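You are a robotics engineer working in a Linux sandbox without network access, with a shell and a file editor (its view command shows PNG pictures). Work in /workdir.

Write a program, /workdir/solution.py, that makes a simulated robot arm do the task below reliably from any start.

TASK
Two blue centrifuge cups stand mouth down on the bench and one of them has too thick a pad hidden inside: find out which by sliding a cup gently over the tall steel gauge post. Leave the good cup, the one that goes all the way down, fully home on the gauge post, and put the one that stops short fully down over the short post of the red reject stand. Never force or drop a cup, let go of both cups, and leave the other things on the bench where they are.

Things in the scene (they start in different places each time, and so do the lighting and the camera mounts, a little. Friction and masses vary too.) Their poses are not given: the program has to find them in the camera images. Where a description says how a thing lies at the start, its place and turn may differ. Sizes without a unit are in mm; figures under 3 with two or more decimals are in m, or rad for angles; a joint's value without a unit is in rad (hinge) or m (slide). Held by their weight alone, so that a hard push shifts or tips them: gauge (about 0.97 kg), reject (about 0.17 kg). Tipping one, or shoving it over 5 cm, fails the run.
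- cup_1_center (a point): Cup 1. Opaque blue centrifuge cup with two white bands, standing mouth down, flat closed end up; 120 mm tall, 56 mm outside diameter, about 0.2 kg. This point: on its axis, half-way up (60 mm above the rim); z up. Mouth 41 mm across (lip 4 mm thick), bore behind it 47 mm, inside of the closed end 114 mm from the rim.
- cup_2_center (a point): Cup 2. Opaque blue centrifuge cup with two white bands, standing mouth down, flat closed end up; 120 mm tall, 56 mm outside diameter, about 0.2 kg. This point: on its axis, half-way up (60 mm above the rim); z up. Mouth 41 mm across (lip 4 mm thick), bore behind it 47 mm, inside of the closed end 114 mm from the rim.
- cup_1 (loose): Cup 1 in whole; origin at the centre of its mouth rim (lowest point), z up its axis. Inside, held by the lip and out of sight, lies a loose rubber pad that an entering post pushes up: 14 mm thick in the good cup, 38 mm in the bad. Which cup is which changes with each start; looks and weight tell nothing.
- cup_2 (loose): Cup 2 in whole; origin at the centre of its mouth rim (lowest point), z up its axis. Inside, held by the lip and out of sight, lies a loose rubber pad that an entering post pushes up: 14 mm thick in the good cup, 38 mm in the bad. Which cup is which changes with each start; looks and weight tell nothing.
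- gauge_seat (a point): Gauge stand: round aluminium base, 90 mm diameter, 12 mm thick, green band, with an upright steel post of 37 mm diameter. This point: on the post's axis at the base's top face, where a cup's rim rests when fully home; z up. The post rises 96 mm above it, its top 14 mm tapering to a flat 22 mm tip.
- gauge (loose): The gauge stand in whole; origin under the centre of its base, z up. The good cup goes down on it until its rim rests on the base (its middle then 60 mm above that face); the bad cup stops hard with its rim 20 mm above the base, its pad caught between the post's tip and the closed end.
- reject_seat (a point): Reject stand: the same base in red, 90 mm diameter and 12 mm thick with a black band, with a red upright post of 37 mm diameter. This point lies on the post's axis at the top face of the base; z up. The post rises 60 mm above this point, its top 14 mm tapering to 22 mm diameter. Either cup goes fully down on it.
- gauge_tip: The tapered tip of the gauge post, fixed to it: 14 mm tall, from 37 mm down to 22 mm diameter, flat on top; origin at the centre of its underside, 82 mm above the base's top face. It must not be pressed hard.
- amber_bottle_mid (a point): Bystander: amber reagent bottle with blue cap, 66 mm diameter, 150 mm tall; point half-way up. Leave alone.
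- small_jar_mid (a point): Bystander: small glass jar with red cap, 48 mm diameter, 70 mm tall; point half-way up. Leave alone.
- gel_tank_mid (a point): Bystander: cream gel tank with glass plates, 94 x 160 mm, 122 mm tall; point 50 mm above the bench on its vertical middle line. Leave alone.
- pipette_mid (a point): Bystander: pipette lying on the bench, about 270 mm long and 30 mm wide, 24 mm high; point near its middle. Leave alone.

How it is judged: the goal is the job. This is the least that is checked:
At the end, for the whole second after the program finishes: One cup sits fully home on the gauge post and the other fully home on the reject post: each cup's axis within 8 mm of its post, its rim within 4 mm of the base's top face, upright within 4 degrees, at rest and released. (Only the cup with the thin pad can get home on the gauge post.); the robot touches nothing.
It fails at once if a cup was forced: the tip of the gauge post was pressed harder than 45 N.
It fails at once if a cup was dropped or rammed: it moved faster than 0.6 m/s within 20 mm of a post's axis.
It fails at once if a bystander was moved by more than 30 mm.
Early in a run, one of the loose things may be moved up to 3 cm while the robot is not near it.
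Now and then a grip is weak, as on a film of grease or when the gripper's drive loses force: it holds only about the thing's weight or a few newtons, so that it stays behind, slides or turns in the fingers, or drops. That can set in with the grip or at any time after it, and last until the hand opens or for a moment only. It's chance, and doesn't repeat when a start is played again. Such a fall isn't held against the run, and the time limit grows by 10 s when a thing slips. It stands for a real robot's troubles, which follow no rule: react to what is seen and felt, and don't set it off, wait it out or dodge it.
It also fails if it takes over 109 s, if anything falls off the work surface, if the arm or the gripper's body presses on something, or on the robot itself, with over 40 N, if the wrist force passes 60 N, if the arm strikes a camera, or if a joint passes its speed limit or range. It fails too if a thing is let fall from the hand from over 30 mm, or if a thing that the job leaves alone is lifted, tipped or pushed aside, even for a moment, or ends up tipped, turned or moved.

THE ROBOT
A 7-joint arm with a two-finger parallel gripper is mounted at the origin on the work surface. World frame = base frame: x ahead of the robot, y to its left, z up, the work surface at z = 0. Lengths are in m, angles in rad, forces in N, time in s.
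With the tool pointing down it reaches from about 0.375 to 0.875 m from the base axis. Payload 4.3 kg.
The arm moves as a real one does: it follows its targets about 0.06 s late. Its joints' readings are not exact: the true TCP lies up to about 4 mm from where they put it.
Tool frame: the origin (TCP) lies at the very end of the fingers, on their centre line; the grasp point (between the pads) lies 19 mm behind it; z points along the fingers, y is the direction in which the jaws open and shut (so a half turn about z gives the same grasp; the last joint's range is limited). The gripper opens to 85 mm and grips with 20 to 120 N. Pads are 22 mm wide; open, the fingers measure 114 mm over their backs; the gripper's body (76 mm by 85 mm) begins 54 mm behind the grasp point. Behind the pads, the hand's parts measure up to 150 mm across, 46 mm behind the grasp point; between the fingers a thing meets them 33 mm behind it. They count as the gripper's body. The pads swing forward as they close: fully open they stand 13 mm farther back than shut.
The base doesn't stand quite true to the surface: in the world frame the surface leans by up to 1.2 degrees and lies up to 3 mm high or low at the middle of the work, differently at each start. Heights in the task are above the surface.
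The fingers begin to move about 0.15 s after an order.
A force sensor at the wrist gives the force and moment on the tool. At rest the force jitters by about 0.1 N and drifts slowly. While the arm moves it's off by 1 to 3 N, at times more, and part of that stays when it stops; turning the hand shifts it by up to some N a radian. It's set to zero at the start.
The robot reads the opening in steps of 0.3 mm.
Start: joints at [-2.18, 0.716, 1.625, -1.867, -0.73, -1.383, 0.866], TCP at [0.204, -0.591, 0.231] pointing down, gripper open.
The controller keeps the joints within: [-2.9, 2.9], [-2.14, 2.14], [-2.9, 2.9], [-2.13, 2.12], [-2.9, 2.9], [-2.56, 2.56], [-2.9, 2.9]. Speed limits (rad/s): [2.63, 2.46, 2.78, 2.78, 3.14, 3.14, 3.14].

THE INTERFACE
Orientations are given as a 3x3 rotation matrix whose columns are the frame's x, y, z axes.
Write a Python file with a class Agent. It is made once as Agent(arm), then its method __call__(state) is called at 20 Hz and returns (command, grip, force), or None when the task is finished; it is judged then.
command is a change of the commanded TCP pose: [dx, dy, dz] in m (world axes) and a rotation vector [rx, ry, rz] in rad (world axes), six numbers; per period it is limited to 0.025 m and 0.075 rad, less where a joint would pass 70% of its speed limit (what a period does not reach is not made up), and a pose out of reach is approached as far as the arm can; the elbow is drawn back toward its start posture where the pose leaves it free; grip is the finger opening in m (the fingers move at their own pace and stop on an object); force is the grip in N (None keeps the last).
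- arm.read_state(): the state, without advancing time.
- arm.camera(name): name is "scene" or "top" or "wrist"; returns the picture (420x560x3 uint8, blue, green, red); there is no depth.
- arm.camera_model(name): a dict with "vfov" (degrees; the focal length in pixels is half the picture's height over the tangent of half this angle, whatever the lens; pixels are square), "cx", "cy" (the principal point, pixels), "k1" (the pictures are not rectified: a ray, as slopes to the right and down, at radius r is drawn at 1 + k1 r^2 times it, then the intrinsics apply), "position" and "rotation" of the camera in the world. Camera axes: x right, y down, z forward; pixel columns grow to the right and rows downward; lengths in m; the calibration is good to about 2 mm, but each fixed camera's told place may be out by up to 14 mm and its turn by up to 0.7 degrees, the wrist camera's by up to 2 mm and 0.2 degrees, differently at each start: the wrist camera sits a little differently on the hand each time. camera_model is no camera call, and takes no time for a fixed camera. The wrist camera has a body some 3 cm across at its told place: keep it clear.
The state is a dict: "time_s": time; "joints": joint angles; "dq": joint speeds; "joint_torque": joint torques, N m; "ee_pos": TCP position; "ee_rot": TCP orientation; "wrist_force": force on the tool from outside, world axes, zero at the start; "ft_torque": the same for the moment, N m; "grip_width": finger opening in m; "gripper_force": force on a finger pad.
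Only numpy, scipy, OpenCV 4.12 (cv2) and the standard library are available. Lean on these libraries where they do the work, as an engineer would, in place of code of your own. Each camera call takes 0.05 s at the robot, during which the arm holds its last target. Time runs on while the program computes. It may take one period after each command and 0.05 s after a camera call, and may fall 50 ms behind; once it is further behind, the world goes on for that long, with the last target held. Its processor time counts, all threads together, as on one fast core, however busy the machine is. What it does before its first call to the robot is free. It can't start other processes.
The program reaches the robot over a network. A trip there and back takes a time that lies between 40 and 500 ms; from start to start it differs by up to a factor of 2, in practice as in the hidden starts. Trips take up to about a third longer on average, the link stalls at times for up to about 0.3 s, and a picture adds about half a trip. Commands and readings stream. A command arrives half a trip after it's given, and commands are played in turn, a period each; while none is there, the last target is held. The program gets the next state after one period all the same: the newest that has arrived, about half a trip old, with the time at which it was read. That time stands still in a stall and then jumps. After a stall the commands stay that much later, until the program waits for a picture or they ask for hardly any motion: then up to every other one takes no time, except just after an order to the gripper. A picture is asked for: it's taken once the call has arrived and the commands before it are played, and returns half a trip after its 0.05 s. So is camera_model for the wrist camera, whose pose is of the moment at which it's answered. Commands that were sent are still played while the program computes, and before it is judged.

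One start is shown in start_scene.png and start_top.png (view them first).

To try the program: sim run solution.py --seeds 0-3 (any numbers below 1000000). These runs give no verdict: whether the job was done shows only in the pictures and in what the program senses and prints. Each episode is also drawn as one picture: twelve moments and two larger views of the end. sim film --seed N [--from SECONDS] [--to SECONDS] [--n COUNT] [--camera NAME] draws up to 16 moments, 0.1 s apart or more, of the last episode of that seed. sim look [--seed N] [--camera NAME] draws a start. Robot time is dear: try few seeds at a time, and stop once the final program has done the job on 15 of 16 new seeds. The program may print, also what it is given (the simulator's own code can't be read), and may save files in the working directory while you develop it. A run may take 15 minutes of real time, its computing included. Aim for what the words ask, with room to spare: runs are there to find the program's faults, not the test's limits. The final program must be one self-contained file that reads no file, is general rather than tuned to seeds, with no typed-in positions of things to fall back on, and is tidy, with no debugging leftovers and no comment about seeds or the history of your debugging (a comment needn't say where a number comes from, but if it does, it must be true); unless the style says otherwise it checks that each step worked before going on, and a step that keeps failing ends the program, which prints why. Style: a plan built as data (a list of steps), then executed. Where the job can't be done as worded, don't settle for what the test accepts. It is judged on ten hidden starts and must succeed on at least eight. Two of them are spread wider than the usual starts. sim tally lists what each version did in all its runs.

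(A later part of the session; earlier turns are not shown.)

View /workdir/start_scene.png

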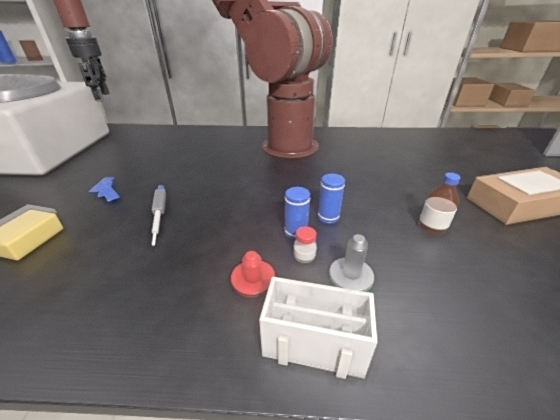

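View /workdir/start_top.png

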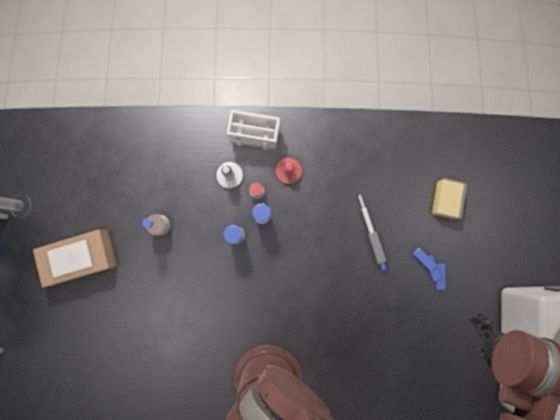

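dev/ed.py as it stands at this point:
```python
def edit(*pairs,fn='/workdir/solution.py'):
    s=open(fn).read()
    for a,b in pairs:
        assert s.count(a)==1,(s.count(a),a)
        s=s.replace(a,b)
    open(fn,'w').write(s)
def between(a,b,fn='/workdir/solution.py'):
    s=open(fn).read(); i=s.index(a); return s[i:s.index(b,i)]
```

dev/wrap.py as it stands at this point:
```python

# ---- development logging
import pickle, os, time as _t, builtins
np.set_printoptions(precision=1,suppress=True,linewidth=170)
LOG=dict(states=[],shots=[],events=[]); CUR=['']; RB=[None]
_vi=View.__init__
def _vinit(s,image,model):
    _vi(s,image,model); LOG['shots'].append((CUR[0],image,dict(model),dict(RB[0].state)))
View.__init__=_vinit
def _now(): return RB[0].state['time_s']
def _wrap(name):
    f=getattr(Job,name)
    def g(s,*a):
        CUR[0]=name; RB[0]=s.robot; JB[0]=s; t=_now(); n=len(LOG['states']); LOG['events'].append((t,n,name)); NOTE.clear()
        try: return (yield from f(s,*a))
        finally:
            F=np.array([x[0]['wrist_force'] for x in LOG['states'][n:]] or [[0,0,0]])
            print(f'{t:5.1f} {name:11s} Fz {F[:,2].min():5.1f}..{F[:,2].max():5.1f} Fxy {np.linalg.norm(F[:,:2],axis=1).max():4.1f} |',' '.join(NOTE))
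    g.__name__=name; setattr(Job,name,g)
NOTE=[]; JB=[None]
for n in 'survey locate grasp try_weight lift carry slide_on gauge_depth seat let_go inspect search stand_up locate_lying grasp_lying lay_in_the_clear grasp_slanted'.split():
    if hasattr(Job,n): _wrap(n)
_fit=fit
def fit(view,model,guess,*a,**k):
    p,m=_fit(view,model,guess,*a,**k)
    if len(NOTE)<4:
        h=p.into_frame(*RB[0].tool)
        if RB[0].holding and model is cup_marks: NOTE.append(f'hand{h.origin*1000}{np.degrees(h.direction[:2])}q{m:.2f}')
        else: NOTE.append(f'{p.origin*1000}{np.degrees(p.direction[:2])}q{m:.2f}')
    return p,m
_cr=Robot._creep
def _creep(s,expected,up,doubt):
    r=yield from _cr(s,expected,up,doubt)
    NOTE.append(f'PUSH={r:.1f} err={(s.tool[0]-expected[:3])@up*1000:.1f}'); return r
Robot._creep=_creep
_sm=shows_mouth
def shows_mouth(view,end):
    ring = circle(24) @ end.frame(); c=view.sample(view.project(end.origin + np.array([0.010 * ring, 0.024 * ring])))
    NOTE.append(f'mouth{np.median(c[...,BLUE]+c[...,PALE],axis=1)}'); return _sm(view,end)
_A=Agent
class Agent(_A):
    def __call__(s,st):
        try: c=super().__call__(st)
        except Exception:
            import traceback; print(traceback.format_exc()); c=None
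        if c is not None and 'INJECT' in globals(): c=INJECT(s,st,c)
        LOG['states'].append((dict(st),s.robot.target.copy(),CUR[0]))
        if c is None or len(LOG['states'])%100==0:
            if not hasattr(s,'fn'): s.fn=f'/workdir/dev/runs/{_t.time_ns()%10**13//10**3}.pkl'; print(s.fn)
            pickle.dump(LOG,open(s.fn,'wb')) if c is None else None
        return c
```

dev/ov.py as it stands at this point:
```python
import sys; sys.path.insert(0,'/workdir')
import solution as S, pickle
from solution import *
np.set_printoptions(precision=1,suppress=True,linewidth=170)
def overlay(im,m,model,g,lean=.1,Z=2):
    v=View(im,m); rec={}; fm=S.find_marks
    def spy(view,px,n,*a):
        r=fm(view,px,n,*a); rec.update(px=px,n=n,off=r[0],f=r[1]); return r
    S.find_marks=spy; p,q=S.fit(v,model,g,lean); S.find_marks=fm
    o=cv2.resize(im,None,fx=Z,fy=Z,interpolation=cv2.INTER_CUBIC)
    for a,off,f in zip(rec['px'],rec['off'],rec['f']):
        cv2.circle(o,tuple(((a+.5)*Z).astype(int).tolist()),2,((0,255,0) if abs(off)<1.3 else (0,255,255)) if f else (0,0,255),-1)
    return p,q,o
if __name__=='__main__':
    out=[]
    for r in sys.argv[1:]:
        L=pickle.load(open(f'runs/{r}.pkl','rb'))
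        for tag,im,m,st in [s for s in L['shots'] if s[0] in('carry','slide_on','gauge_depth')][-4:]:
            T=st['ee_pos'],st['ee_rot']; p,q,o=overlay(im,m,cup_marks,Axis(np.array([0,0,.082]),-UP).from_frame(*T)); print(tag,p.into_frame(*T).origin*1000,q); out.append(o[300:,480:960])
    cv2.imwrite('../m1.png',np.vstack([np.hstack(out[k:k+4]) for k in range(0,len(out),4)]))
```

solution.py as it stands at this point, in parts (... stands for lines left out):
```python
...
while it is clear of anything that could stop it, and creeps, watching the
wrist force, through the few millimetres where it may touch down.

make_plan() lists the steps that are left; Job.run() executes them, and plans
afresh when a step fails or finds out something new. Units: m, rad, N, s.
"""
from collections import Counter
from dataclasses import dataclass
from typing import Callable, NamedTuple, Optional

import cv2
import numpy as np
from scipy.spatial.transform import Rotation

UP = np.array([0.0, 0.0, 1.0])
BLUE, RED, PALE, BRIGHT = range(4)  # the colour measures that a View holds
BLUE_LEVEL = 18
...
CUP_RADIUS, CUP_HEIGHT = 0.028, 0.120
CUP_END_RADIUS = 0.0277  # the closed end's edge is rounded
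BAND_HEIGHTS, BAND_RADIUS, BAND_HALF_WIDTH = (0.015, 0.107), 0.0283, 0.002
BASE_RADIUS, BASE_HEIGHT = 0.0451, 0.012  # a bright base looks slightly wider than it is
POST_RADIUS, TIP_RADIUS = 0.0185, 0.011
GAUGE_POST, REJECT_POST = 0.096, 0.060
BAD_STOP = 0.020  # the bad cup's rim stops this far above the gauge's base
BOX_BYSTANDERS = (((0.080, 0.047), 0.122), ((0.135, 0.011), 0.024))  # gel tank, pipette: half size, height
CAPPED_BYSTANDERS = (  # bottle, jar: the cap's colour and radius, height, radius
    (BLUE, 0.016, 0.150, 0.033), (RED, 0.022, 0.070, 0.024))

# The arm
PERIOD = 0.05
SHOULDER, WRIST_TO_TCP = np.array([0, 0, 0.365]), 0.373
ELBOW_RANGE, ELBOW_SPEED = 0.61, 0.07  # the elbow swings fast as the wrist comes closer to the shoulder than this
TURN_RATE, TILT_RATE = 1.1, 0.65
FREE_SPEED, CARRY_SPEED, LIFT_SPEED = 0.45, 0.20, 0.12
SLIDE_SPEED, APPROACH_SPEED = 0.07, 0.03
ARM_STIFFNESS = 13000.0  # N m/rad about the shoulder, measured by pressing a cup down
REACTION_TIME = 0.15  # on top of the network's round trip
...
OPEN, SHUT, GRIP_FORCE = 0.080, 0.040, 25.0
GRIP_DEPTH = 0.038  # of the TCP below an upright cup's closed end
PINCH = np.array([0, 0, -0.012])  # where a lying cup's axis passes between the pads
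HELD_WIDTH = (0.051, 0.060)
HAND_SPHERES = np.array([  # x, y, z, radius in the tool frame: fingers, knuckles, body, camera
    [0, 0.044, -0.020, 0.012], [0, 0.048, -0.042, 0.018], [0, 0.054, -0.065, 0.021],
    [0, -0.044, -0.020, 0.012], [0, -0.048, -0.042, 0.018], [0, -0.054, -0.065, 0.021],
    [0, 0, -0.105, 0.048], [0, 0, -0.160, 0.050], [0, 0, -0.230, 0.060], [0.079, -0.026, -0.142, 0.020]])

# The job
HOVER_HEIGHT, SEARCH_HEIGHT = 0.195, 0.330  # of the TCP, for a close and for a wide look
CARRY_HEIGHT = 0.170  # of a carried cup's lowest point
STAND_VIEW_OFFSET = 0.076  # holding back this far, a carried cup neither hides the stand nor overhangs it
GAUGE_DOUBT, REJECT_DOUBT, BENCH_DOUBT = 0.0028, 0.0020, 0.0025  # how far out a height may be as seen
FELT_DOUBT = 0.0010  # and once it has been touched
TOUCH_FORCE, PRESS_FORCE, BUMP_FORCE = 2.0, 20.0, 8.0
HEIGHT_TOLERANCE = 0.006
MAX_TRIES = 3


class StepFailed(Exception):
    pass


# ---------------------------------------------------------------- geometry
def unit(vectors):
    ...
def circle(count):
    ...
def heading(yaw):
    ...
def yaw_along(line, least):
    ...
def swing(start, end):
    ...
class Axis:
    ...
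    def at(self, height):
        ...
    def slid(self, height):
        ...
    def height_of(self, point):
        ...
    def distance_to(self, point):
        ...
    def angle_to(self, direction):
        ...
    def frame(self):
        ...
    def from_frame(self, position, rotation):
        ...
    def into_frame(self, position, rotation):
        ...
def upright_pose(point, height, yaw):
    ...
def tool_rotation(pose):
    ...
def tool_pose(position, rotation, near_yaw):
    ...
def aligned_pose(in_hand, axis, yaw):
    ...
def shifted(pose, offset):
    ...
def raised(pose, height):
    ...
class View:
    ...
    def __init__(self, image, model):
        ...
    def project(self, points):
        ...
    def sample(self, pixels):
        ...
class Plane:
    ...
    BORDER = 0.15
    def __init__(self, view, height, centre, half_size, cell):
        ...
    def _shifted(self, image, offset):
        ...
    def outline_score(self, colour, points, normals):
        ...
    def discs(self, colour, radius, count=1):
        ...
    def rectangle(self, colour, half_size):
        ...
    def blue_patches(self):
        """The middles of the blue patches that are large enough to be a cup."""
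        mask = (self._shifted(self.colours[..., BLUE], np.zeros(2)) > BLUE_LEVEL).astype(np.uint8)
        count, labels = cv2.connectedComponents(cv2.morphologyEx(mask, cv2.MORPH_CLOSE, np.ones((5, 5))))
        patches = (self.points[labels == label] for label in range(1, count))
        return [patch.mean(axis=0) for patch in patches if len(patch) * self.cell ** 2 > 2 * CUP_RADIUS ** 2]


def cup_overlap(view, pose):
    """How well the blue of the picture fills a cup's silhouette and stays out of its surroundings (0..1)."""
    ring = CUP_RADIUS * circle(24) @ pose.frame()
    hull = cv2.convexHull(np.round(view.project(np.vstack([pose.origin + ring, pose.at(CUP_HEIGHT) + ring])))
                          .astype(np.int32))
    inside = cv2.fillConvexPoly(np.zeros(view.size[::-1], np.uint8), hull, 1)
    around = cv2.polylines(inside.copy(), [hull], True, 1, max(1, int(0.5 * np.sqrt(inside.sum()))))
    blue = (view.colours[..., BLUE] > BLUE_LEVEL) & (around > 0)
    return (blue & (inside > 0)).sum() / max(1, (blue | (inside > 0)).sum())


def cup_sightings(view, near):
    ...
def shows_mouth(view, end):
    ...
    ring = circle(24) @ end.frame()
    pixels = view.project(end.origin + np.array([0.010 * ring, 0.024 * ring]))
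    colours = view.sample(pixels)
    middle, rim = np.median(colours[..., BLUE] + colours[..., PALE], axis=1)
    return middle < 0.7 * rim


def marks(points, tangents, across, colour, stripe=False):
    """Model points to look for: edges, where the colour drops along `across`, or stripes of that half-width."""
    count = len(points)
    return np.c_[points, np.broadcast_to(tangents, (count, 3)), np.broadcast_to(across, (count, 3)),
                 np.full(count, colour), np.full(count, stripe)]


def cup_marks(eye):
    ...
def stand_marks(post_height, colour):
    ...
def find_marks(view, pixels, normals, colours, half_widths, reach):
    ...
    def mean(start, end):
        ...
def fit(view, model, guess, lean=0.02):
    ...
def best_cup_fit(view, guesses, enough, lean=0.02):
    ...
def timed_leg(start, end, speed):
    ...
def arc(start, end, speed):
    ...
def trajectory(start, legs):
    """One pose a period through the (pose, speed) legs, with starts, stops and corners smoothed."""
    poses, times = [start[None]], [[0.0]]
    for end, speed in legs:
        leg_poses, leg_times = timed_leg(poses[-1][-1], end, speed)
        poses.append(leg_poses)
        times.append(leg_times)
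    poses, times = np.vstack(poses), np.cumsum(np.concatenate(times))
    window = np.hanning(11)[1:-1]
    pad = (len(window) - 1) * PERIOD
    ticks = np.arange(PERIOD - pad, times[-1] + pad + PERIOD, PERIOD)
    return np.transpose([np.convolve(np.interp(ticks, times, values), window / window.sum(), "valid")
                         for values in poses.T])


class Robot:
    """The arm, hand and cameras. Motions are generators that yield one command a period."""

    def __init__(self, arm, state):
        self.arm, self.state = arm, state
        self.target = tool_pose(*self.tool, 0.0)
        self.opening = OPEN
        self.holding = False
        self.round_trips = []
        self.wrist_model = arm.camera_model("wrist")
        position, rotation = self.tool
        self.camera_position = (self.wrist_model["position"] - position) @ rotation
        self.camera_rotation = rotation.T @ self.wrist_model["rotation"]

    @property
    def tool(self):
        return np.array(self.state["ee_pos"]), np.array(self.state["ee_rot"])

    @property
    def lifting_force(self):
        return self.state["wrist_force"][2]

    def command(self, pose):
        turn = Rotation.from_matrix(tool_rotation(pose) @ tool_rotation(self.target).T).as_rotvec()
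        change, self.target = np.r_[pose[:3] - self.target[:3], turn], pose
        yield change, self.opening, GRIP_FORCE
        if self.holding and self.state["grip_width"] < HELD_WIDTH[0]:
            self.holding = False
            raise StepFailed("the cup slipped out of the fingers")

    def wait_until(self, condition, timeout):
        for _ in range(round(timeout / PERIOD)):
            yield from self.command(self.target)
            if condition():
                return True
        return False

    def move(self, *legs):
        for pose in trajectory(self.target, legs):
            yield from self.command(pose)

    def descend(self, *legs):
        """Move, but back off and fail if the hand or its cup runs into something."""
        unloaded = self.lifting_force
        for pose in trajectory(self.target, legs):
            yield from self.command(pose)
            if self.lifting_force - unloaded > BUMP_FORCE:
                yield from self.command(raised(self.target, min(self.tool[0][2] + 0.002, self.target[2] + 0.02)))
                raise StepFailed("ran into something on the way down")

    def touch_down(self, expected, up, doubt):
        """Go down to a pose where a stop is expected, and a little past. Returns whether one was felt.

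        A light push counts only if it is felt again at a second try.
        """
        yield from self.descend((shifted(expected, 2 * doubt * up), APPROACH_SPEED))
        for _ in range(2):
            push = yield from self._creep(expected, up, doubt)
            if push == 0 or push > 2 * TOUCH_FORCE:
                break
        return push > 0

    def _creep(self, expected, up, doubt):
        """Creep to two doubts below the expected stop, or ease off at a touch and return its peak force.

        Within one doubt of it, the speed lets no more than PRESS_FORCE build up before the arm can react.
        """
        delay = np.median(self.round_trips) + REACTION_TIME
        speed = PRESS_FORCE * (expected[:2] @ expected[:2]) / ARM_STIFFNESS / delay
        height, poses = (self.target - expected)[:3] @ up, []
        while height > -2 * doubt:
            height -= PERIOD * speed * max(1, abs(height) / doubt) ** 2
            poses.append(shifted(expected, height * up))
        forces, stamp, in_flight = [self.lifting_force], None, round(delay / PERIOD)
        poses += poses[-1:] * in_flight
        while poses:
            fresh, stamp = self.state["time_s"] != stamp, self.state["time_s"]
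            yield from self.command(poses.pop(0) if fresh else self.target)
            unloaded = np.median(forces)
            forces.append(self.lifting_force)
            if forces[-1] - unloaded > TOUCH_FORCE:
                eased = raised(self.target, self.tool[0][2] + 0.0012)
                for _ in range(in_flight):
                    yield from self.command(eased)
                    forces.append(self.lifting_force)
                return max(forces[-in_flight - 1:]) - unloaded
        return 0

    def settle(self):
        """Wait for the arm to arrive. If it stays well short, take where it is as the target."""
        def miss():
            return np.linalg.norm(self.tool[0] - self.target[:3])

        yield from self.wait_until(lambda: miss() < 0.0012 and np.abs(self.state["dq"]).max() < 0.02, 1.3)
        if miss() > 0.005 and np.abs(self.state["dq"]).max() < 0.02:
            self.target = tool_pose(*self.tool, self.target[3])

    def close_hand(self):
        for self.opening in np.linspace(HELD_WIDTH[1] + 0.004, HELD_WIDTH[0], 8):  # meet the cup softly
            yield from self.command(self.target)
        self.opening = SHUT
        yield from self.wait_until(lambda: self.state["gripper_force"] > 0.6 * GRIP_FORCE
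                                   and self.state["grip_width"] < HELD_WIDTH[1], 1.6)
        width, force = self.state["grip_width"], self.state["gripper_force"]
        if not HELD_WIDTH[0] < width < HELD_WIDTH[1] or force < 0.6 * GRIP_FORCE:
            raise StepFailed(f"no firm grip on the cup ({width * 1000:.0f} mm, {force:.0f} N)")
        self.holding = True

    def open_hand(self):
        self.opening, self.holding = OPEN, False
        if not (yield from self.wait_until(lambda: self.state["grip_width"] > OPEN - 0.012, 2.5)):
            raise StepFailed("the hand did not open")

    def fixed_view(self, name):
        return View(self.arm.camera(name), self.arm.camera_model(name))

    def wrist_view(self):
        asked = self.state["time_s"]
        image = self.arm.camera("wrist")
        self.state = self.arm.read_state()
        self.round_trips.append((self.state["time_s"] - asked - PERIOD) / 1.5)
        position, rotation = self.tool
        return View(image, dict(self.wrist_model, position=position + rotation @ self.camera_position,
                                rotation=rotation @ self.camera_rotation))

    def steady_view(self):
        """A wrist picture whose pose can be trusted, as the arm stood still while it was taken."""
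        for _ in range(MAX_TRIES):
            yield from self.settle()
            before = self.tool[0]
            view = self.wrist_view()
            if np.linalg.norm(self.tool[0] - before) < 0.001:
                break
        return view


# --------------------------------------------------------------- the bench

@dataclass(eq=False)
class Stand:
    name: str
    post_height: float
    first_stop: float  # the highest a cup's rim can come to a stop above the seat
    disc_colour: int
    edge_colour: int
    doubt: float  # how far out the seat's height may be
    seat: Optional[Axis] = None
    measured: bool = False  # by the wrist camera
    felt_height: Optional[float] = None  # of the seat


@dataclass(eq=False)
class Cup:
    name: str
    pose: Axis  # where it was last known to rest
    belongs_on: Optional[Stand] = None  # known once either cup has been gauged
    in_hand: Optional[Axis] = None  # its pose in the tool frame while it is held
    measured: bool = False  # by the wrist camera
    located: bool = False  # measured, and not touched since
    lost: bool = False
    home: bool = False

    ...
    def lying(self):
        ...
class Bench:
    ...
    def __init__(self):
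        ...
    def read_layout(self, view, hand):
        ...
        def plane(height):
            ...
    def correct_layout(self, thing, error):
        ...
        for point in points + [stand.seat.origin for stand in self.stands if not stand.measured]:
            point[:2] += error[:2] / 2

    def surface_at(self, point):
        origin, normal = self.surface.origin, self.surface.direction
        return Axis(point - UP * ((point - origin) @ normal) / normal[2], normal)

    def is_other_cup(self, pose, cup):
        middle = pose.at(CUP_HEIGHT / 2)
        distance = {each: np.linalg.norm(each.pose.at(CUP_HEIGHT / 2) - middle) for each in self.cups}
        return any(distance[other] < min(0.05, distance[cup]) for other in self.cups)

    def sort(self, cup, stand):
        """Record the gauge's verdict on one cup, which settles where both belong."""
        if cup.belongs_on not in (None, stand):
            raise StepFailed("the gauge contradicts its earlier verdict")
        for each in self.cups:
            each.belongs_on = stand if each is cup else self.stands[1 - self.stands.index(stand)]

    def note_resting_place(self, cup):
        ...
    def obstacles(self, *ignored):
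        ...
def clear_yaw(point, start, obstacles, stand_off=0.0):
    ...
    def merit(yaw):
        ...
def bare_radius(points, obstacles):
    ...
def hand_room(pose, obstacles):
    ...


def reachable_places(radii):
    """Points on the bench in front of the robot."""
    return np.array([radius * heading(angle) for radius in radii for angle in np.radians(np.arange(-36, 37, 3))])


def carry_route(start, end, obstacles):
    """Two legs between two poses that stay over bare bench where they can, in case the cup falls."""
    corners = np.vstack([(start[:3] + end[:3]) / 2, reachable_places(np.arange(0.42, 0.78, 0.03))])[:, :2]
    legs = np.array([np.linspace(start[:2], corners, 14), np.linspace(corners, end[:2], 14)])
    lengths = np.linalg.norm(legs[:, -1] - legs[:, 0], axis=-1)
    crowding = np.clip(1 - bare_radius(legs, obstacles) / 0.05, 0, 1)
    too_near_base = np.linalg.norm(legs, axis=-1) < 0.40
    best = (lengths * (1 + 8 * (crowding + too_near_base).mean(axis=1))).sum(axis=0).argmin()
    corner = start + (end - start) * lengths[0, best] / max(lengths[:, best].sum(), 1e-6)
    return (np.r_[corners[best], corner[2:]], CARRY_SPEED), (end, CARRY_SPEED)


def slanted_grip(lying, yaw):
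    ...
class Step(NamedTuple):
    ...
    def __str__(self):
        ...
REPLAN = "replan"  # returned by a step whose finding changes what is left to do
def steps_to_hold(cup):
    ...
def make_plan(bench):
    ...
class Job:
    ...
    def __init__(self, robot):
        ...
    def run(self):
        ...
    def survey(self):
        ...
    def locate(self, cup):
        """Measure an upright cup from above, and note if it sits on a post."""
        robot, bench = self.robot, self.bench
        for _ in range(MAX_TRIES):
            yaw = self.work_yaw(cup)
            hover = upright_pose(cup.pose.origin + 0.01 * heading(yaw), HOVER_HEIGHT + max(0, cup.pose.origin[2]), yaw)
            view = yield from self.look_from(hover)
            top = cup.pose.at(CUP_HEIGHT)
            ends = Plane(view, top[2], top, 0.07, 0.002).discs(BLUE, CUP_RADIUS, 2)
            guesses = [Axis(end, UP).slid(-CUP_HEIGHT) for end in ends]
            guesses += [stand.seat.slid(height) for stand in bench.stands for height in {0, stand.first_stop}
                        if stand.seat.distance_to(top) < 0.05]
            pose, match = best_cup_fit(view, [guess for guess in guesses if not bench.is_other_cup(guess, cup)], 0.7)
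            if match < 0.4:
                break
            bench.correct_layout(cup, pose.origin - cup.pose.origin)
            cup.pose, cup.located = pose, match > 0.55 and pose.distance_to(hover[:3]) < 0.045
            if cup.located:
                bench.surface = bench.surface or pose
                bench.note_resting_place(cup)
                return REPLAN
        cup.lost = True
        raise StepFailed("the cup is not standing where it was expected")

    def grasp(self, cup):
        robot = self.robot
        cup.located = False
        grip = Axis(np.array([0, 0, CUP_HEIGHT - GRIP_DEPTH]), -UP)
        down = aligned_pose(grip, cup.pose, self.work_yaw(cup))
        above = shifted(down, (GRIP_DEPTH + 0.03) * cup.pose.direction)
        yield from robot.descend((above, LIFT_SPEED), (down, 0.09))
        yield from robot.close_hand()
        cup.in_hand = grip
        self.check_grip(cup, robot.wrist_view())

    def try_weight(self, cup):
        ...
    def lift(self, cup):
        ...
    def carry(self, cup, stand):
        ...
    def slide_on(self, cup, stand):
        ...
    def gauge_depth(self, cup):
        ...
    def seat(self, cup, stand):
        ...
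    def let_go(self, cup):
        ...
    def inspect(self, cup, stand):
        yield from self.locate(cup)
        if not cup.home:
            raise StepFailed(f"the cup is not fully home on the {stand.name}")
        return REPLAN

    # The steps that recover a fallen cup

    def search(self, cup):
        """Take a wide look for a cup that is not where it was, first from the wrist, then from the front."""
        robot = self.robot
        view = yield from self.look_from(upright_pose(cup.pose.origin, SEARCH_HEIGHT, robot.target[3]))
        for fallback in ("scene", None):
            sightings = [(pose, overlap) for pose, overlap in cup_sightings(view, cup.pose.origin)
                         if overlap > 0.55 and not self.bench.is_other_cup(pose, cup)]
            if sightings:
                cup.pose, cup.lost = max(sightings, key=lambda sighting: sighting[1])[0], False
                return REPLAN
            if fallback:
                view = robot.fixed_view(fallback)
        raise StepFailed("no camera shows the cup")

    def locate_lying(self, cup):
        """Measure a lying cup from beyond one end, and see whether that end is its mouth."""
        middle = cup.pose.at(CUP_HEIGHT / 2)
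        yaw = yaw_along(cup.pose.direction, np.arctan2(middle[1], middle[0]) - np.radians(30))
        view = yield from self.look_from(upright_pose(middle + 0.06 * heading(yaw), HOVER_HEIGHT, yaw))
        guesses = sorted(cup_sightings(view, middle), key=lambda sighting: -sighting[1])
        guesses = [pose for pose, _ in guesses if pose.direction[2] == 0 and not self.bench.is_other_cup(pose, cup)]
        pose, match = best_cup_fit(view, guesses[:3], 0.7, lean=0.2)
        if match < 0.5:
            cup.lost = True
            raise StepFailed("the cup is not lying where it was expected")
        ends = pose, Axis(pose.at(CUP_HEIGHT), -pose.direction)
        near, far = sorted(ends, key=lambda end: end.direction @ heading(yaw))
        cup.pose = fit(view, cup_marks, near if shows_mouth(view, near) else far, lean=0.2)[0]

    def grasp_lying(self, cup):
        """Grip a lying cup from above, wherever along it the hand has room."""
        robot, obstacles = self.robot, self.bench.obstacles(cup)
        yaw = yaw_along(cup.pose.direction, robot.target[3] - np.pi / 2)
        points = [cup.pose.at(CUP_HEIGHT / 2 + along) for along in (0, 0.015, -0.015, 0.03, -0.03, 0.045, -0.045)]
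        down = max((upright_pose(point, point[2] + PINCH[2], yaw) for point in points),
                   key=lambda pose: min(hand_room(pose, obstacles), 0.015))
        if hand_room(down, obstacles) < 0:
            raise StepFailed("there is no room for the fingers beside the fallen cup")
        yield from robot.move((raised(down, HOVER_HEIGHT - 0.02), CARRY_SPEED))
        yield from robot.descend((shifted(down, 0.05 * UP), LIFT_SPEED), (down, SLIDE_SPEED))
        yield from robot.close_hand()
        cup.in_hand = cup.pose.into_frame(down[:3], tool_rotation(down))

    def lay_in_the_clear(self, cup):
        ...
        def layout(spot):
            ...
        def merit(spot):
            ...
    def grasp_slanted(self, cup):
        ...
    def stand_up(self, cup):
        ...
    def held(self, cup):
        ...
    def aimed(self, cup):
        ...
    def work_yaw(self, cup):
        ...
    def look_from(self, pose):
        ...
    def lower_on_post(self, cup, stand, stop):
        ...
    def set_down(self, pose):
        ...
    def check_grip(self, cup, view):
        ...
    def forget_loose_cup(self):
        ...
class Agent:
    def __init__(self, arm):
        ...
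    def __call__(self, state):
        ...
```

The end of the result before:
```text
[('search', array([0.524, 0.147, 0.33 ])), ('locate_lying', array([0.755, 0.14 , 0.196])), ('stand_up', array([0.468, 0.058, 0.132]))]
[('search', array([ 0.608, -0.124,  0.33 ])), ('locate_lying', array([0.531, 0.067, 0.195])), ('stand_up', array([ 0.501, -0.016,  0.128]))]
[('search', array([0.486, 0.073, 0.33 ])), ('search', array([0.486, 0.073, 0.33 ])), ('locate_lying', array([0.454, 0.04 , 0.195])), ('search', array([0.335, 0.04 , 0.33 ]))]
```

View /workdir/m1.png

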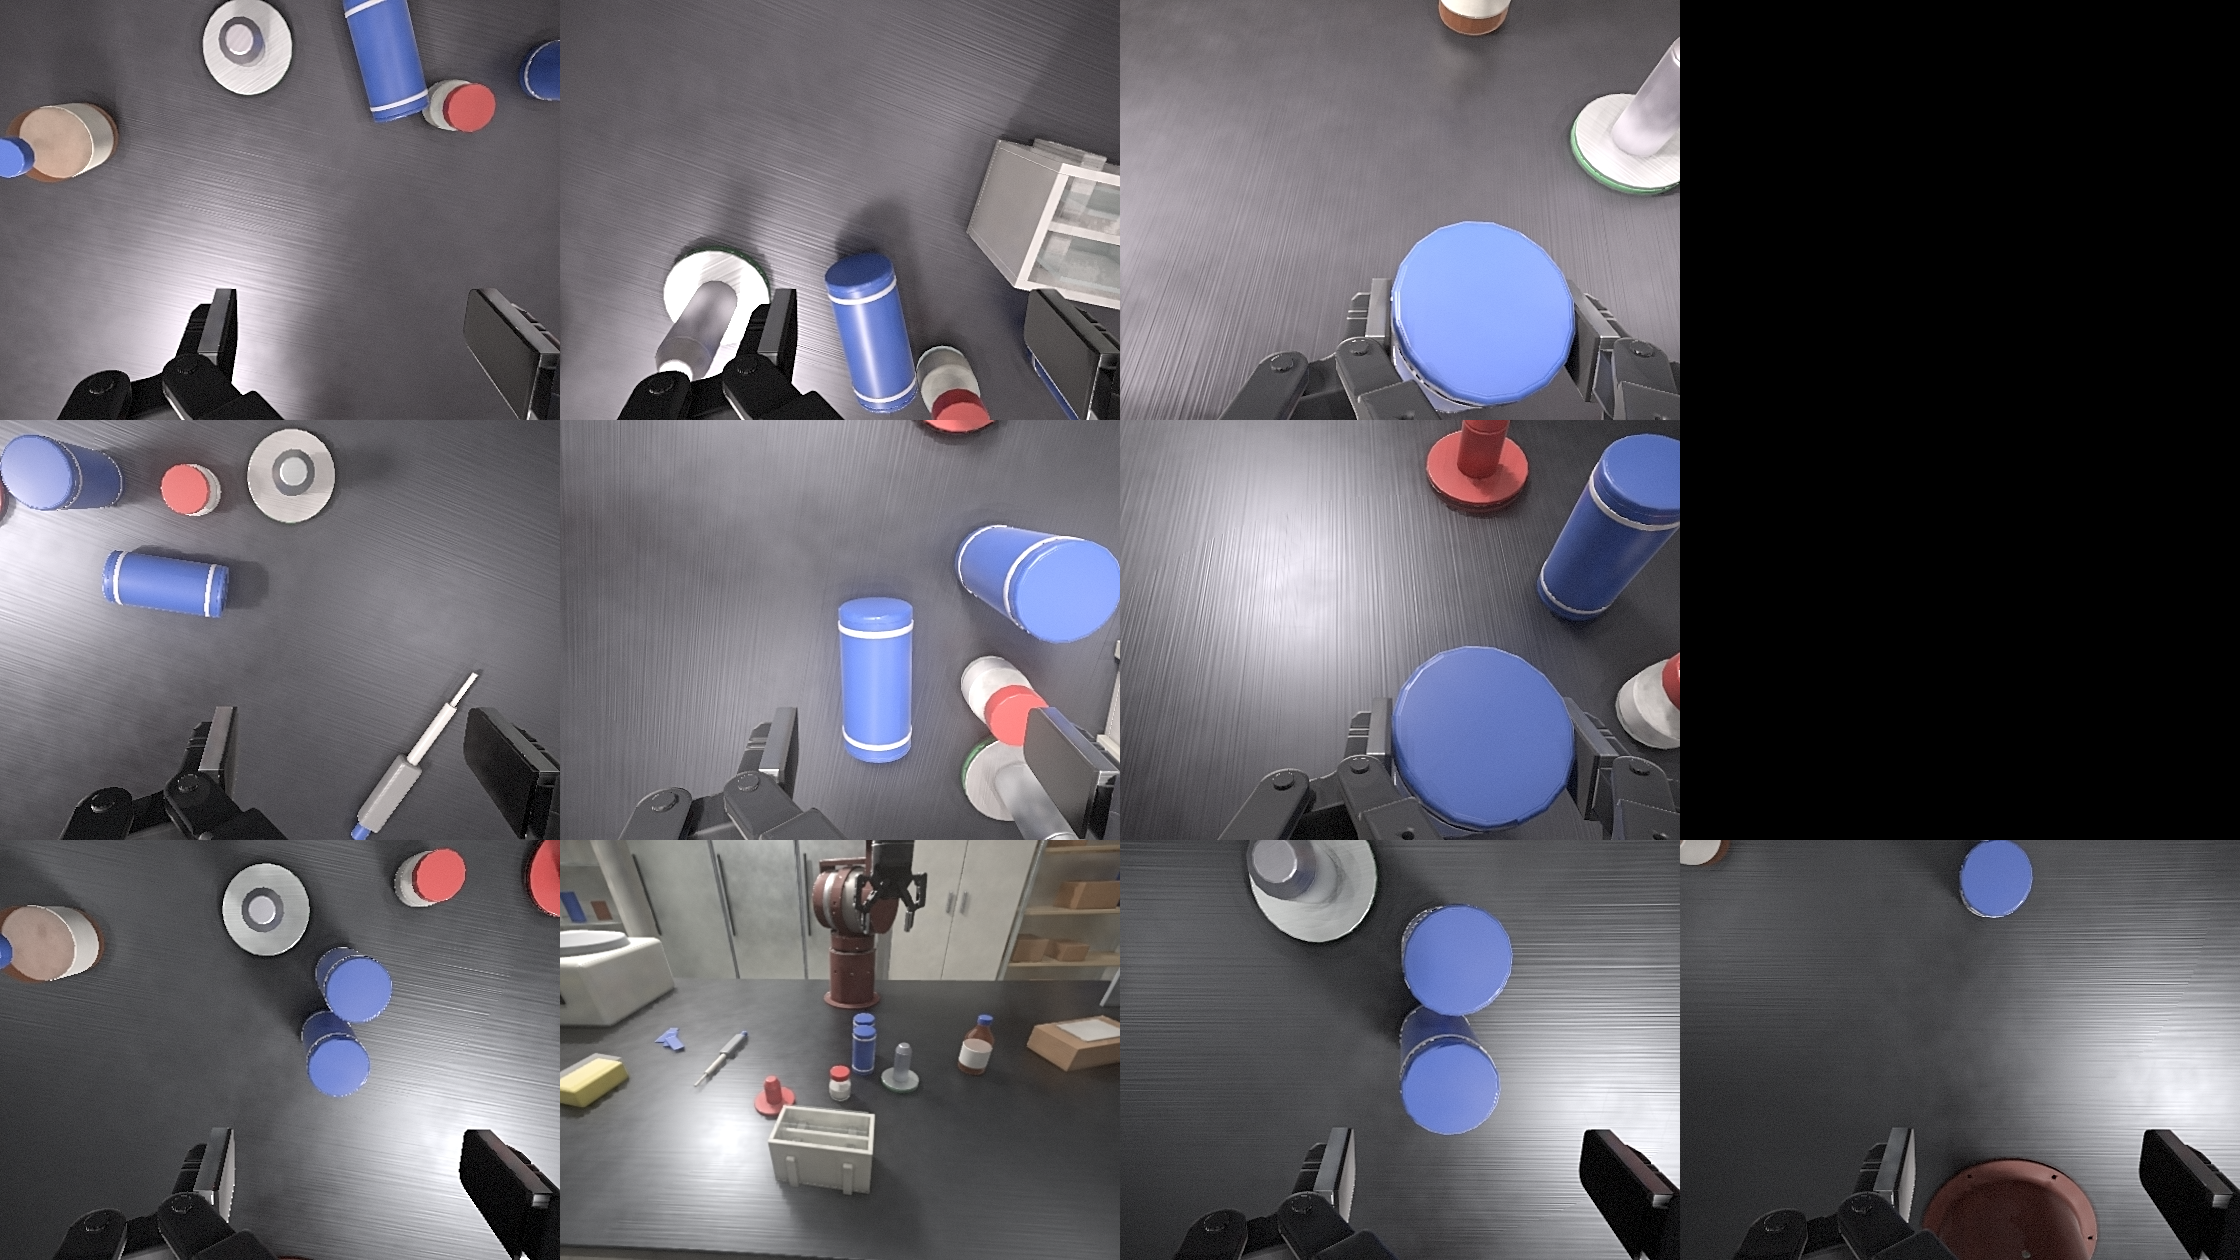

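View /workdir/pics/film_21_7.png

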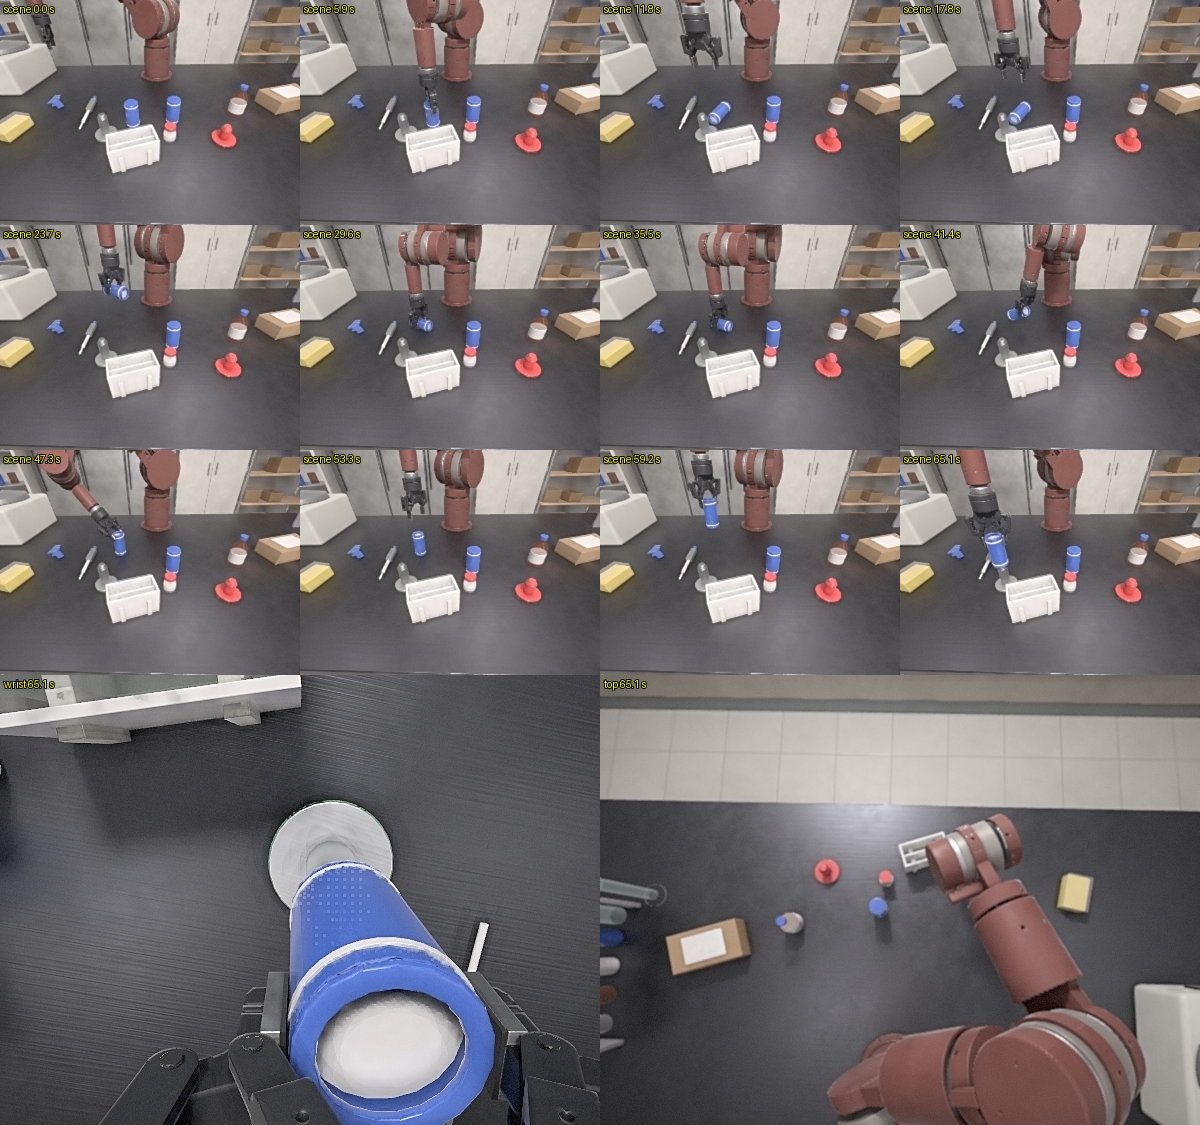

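```bash
cd /workdir/dev; python3 - <<'E'
from ed import *
edit(
(between("def cup_overlap(","def marks(points"),
'''def silhouette(view, pose, margin=0.0):
    """The pixels that a cup, grown by a margin, covers."""
    ring = (CUP_RADIUS + margin) * circle(24) @ pose.frame()
    pixels = view.project(np.vstack([pose.at(-margin) + ring, pose.at(CUP_HEIGHT + margin) + ring]))
    hull = cv2.convexHull(np.round(np.clip(pixels, -5000, 5000)).astype(np.int32))
    return cv2.fillConvexPoly(np.zeros(view.size[::-1], np.uint8), hull, 1) > 0


def cup_overlap(view, pose):
    """How well the blue of the picture fills a cup's silhouette and stays out of its surroundings (0..1)."""
    inside = silhouette(view, pose)
    blue = (view.colours[..., BLUE] > BLUE_LEVEL) & silhouette(view, pose, 0.014)
    return (blue & inside).sum() / max(1, (blue | inside).sum())


def cup_sightings(view, near, other):
    """Rough poses, upright or lying and likeliest first, for the blue near a point that is not the other cup."""
    view = copy(view)
    view.colours = view.colours * ~silhouette(view, other, 0.004)[..., None]
    poses = [Axis(end, UP).slid(-CUP_HEIGHT) for end in Plane(view, CUP_HEIGHT, near, 0.2, 0.003).discs(BLUE, CUP_RADIUS)]
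    for middle in Plane(view, CUP_RADIUS, near, 0.3, 0.003).blue_patches():
        poses += [Axis(middle, heading(yaw)).slid(-CUP_HEIGHT / 2) for yaw in np.radians(np.arange(0, 180, 10))]
    return sorted(poses, key=lambda pose: -cup_overlap(view, pose))


def mouth_contrast(view, end):
    """How much the middle of a cup's end face differs from its border: little, unless that end is the mouth."""
    ring = circle(32) @ end.frame()
    inner, outer = view.sample(view.project(end.origin + np.array([0.016 * ring, 0.024 * ring])))[..., [BLUE, PALE]]
    return np.median(abs(inner - outer).sum(axis=1)) / np.median(outer.sum(axis=1))


'''),
("from dataclasses import","from copy import copy\nfrom dataclasses import"),
("SEARCH_HEIGHT = 0.195, 0.330","SEARCH_HEIGHT = 0.195, 0.370"),
("BENCH_DOUBT = 0.0028, 0.0020, 0.0025","BENCH_DOUBT = 0.0028, 0.0020, 0.0016"),
("HEIGHT_TOLERANCE = 0.006\n","HEIGHT_TOLERANCE = 0.006\nMOUTH_CONTRAST = 0.1\n"),
("SHOULDER, WRIST_TO_TCP =","REACH = (0.375, 0.85)\nSHOULDER, WRIST_TO_TCP ="),
("    lost: bool = False\n","    lost: bool = False\n    has_fallen: bool = False\n"),
(between("    def is_other_cup(","    def sort("),
'''    def other(self, cup):
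        return self.cups[1 - self.cups.index(cup)]

    def is_other_cup(self, pose, cup):
        middle = pose.at(CUP_HEIGHT / 2)
        own, other = (np.linalg.norm(each.pose.at(CUP_HEIGHT / 2) - middle) for each in (cup, self.other(cup)))
        return other < min(0.045, own)

'''),
('''        for each in self.cups:
            each.belongs_on = stand if each is cup else self.stands[1 - self.stands.index(stand)]
''','''        cup.belongs_on, self.other(cup).belongs_on = stand, self.stands[1 - self.stands.index(stand)]
'''),
('''            if cup.located:
                bench.surface''','''            if cup.located and cup.has_fallen and mouth_contrast(view, pose.slid(CUP_HEIGHT)) > 2 * MOUTH_CONTRAST:
                cup.located = False
                raise StepFailed("the cup stands mouth up")
            if cup.located:
                bench.surface'''),
(between("    def search(self","    def grasp_lying"),
'''    def search(self, cup):
        """Take a wide look for a cup that is not where it was. Failing that, the front camera says where to try next."""
        robot, bench = self.robot, self.bench
        cup.has_fallen = True
        near, yaw = cup.pose.origin, robot.target[3]
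        view = yield from self.look_from(upright_pose(within_reach(near + 0.05 * heading(yaw)), SEARCH_HEIGHT, yaw))
        pose, match = best_cup_fit(view, cup_sightings(view, near, bench.other(cup).pose)[:4], 0.7, lean=0.2)
        if match > 0.5 and not bench.is_other_cup(pose, cup):
            cup.pose, cup.lost = pose, False
            return REPLAN
        cup.pose = cup_sightings(robot.fixed_view("scene"), near, bench.other(cup).pose)[0]
        raise StepFailed("the cup is not to be seen below the hand")

    def locate_lying(self, cup):
        """Measure a lying cup from beyond one end, and see whether that end is its mouth."""
        middle = cup.pose.at(CUP_HEIGHT / 2)
        yaw = yaw_along(cup.pose.direction, np.arctan2(middle[1], middle[0]) - np.radians(30))
        view = yield from self.look_from(upright_pose(within_reach(middle + 0.11 * heading(yaw)), HOVER_HEIGHT, yaw))
        guesses = [cup.pose] + cup_sightings(view, middle, self.bench.other(cup).pose)[:3]
        pose, match = best_cup_fit(view, guesses, 0.7, lean=0.2)
        if match < 0.5 or abs(pose.direction[2]) > 0.4:
            cup.lost = True
            raise StepFailed("the cup is not lying where it was expected")
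        ends = pose, Axis(pose.at(CUP_HEIGHT), -pose.direction)
        near, far = sorted(ends, key=lambda end: end.direction @ heading(yaw))
        pose = fit(view, cup_marks, near if mouth_contrast(view, near) > MOUTH_CONTRAST else far, lean=0.2)[0]
        middle = pose.at(CUP_HEIGHT / 2)
        surface, ray = self.bench.surface_at(middle), middle - view.position
        if abs(pose.direction @ surface.direction) < 0.05:  # flat on the bench, which is the better guide to its height
            pose.origin -= ray * (surface.height_of(middle) - CUP_RADIUS) / (ray @ surface.direction)
        cup.pose = pose

'''),
("def carry_route(",'''def within_reach(point):
    """The nearest point over which the hand can move at ease."""
    radius = np.hypot(*point[:2])
    return point * np.clip(radius, 0.41, 0.76) / radius


def check_reach(point):
    if not REACH[0] < np.hypot(*point[:2]) < REACH[1]:
        raise StepFailed("the cup is out of reach")


def carry_route('''),
('''        above = shifted(down, (GRIP''','''        check_reach(down)
        above = shifted(down, (GRIP'''),
('''        if hand_room(down, obstacles) < 0:
''','''        check_reach(down)
        if hand_room(down, obstacles) < 0:
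'''),
)
s=open('wrap.py').read()
i=s.index('_sm=shows_mouth'); j=s.index('_A=Agent')
s=s[:i]+'''_sm=mouth_contrast
def mouth_contrast(view,end):
    r=_sm(view,end); NOTE.append(f'mouth{r:.3f}'); LOG.setdefault('ends',[]).append((len(LOG['shots'])-1,end.origin,end.direction)); return r
'''+s[j:]
open('wrap.py','w').write(s)
E
cat > t6.py <<'E'
import sys; sys.path.insert(0,'/workdir')
import solution as S, pickle,time
from solution import *
np.set_printoptions(precision=2,suppress=True,linewidth=170)
out=[]
for r,other in (('8783170742',(.66,-.08)),('8783655366',(.55,.05)),('8783308311',(.2,.5)),('9328073483',(.66,-.08)),('9658065287',(.618,.107)),('9654125747',(.45,.05))):
    L=pickle.load(open(f'runs/{r}.pkl','rb'))
    sh=[s for s in L['shots'] if s[0] in('search','locate_lying')][:3] or L['shots'][-1:]
    for tag,im,m,st in sh:
        v=View(im,m); t=time.time(); g=cup_sightings(v,st['ee_pos'],Axis(np.r_[other,0],UP)); p,q=best_cup_fit(v,g[:4],.7,.2)
        ends=p,Axis(p.at(.12),-p.direction); e=max(ends,key=lambda e:-(e.direction@unit(v.position-e.origin)))
        print(r,tag,g[0].origin,g[0].direction,p.origin,p.direction,round(q,2),'mouth',round(mouth_contrast(v,e),3),'angle',round(np.degrees(np.arcsin(-(e.direction@unit(v.position-e.origin))))),round(time.time()-t,2))
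E
python3 t6.py
```

```text
8783170742 locate [0.58 0.09 0.03] [-0.5   0.87  0.  ] [0.59 0.08 0.03] [-0.52  0.85  0.04] 1.0 mouth 0.245 angle 9 0.08
8783655366 locate [ 0.45 -0.23  0.03] [1. 0. 0.] [ 0.45 -0.23  0.02] [ 1.   -0.07  0.01] 0.74 mouth 0.62 angle 17 0.07
8783308311 locate [ 0.33 -0.02  0.03] [0.94 0.34 0.  ] [ 0.35 -0.05  0.02] [0.76 0.65 0.04] 0.27 mouth 0.068 angle 28 0.16
9328073483 search [0.64 0.1  0.03] [0.94 0.34 0.  ] [ 0.63  0.06 -0.09] [-0.23  0.06  0.97] 0.18 mouth 0.153 angle 73 0.13
9328073483 locate_lying [0.57 0.06 0.03] [0.87 0.5  0.  ] [0.58 0.06 0.03] [ 0.84  0.54 -0.  ] 0.97 mouth 0.094 angle 26 0.07
9658065287 search [ 0.55 -0.05  0.03] [-0.17  0.98  0.  ] [ 0.55 -0.05  0.01] [-0.18  0.98  0.06] 0.84 mouth 0.12 angle 2 0.06
9658065287 locate_lying [ 0.56 -0.06  0.03] [-0.17  0.98  0.  ] [ 0.56 -0.05  0.02] [-0.21  0.98  0.01] 0.82 mouth 0.066 angle 16 0.06
9654125747 search [0.51 0.03 0.  ] [0. 0. 1.] [ 0.51  0.03 -0.  ] [0.01 0.01 1.  ] 0.88 mouth 0.015 angle 76 0.06
9654125747 search [0.47 0.01 0.03] [0.98 0.17 0.  ] [0.48 0.04 0.06] [ 0.92 -0.11 -0.38] 0.43 mouth 0.075 angle 29 0.13
9654125747 locate_lying [0.51 0.03 0.  ] [0. 0. 1.] [ 0.51  0.04 -0.  ] [ 0.02 -0.    1.  ] 1.0 mouth 0.015 angle 80 0.06
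```

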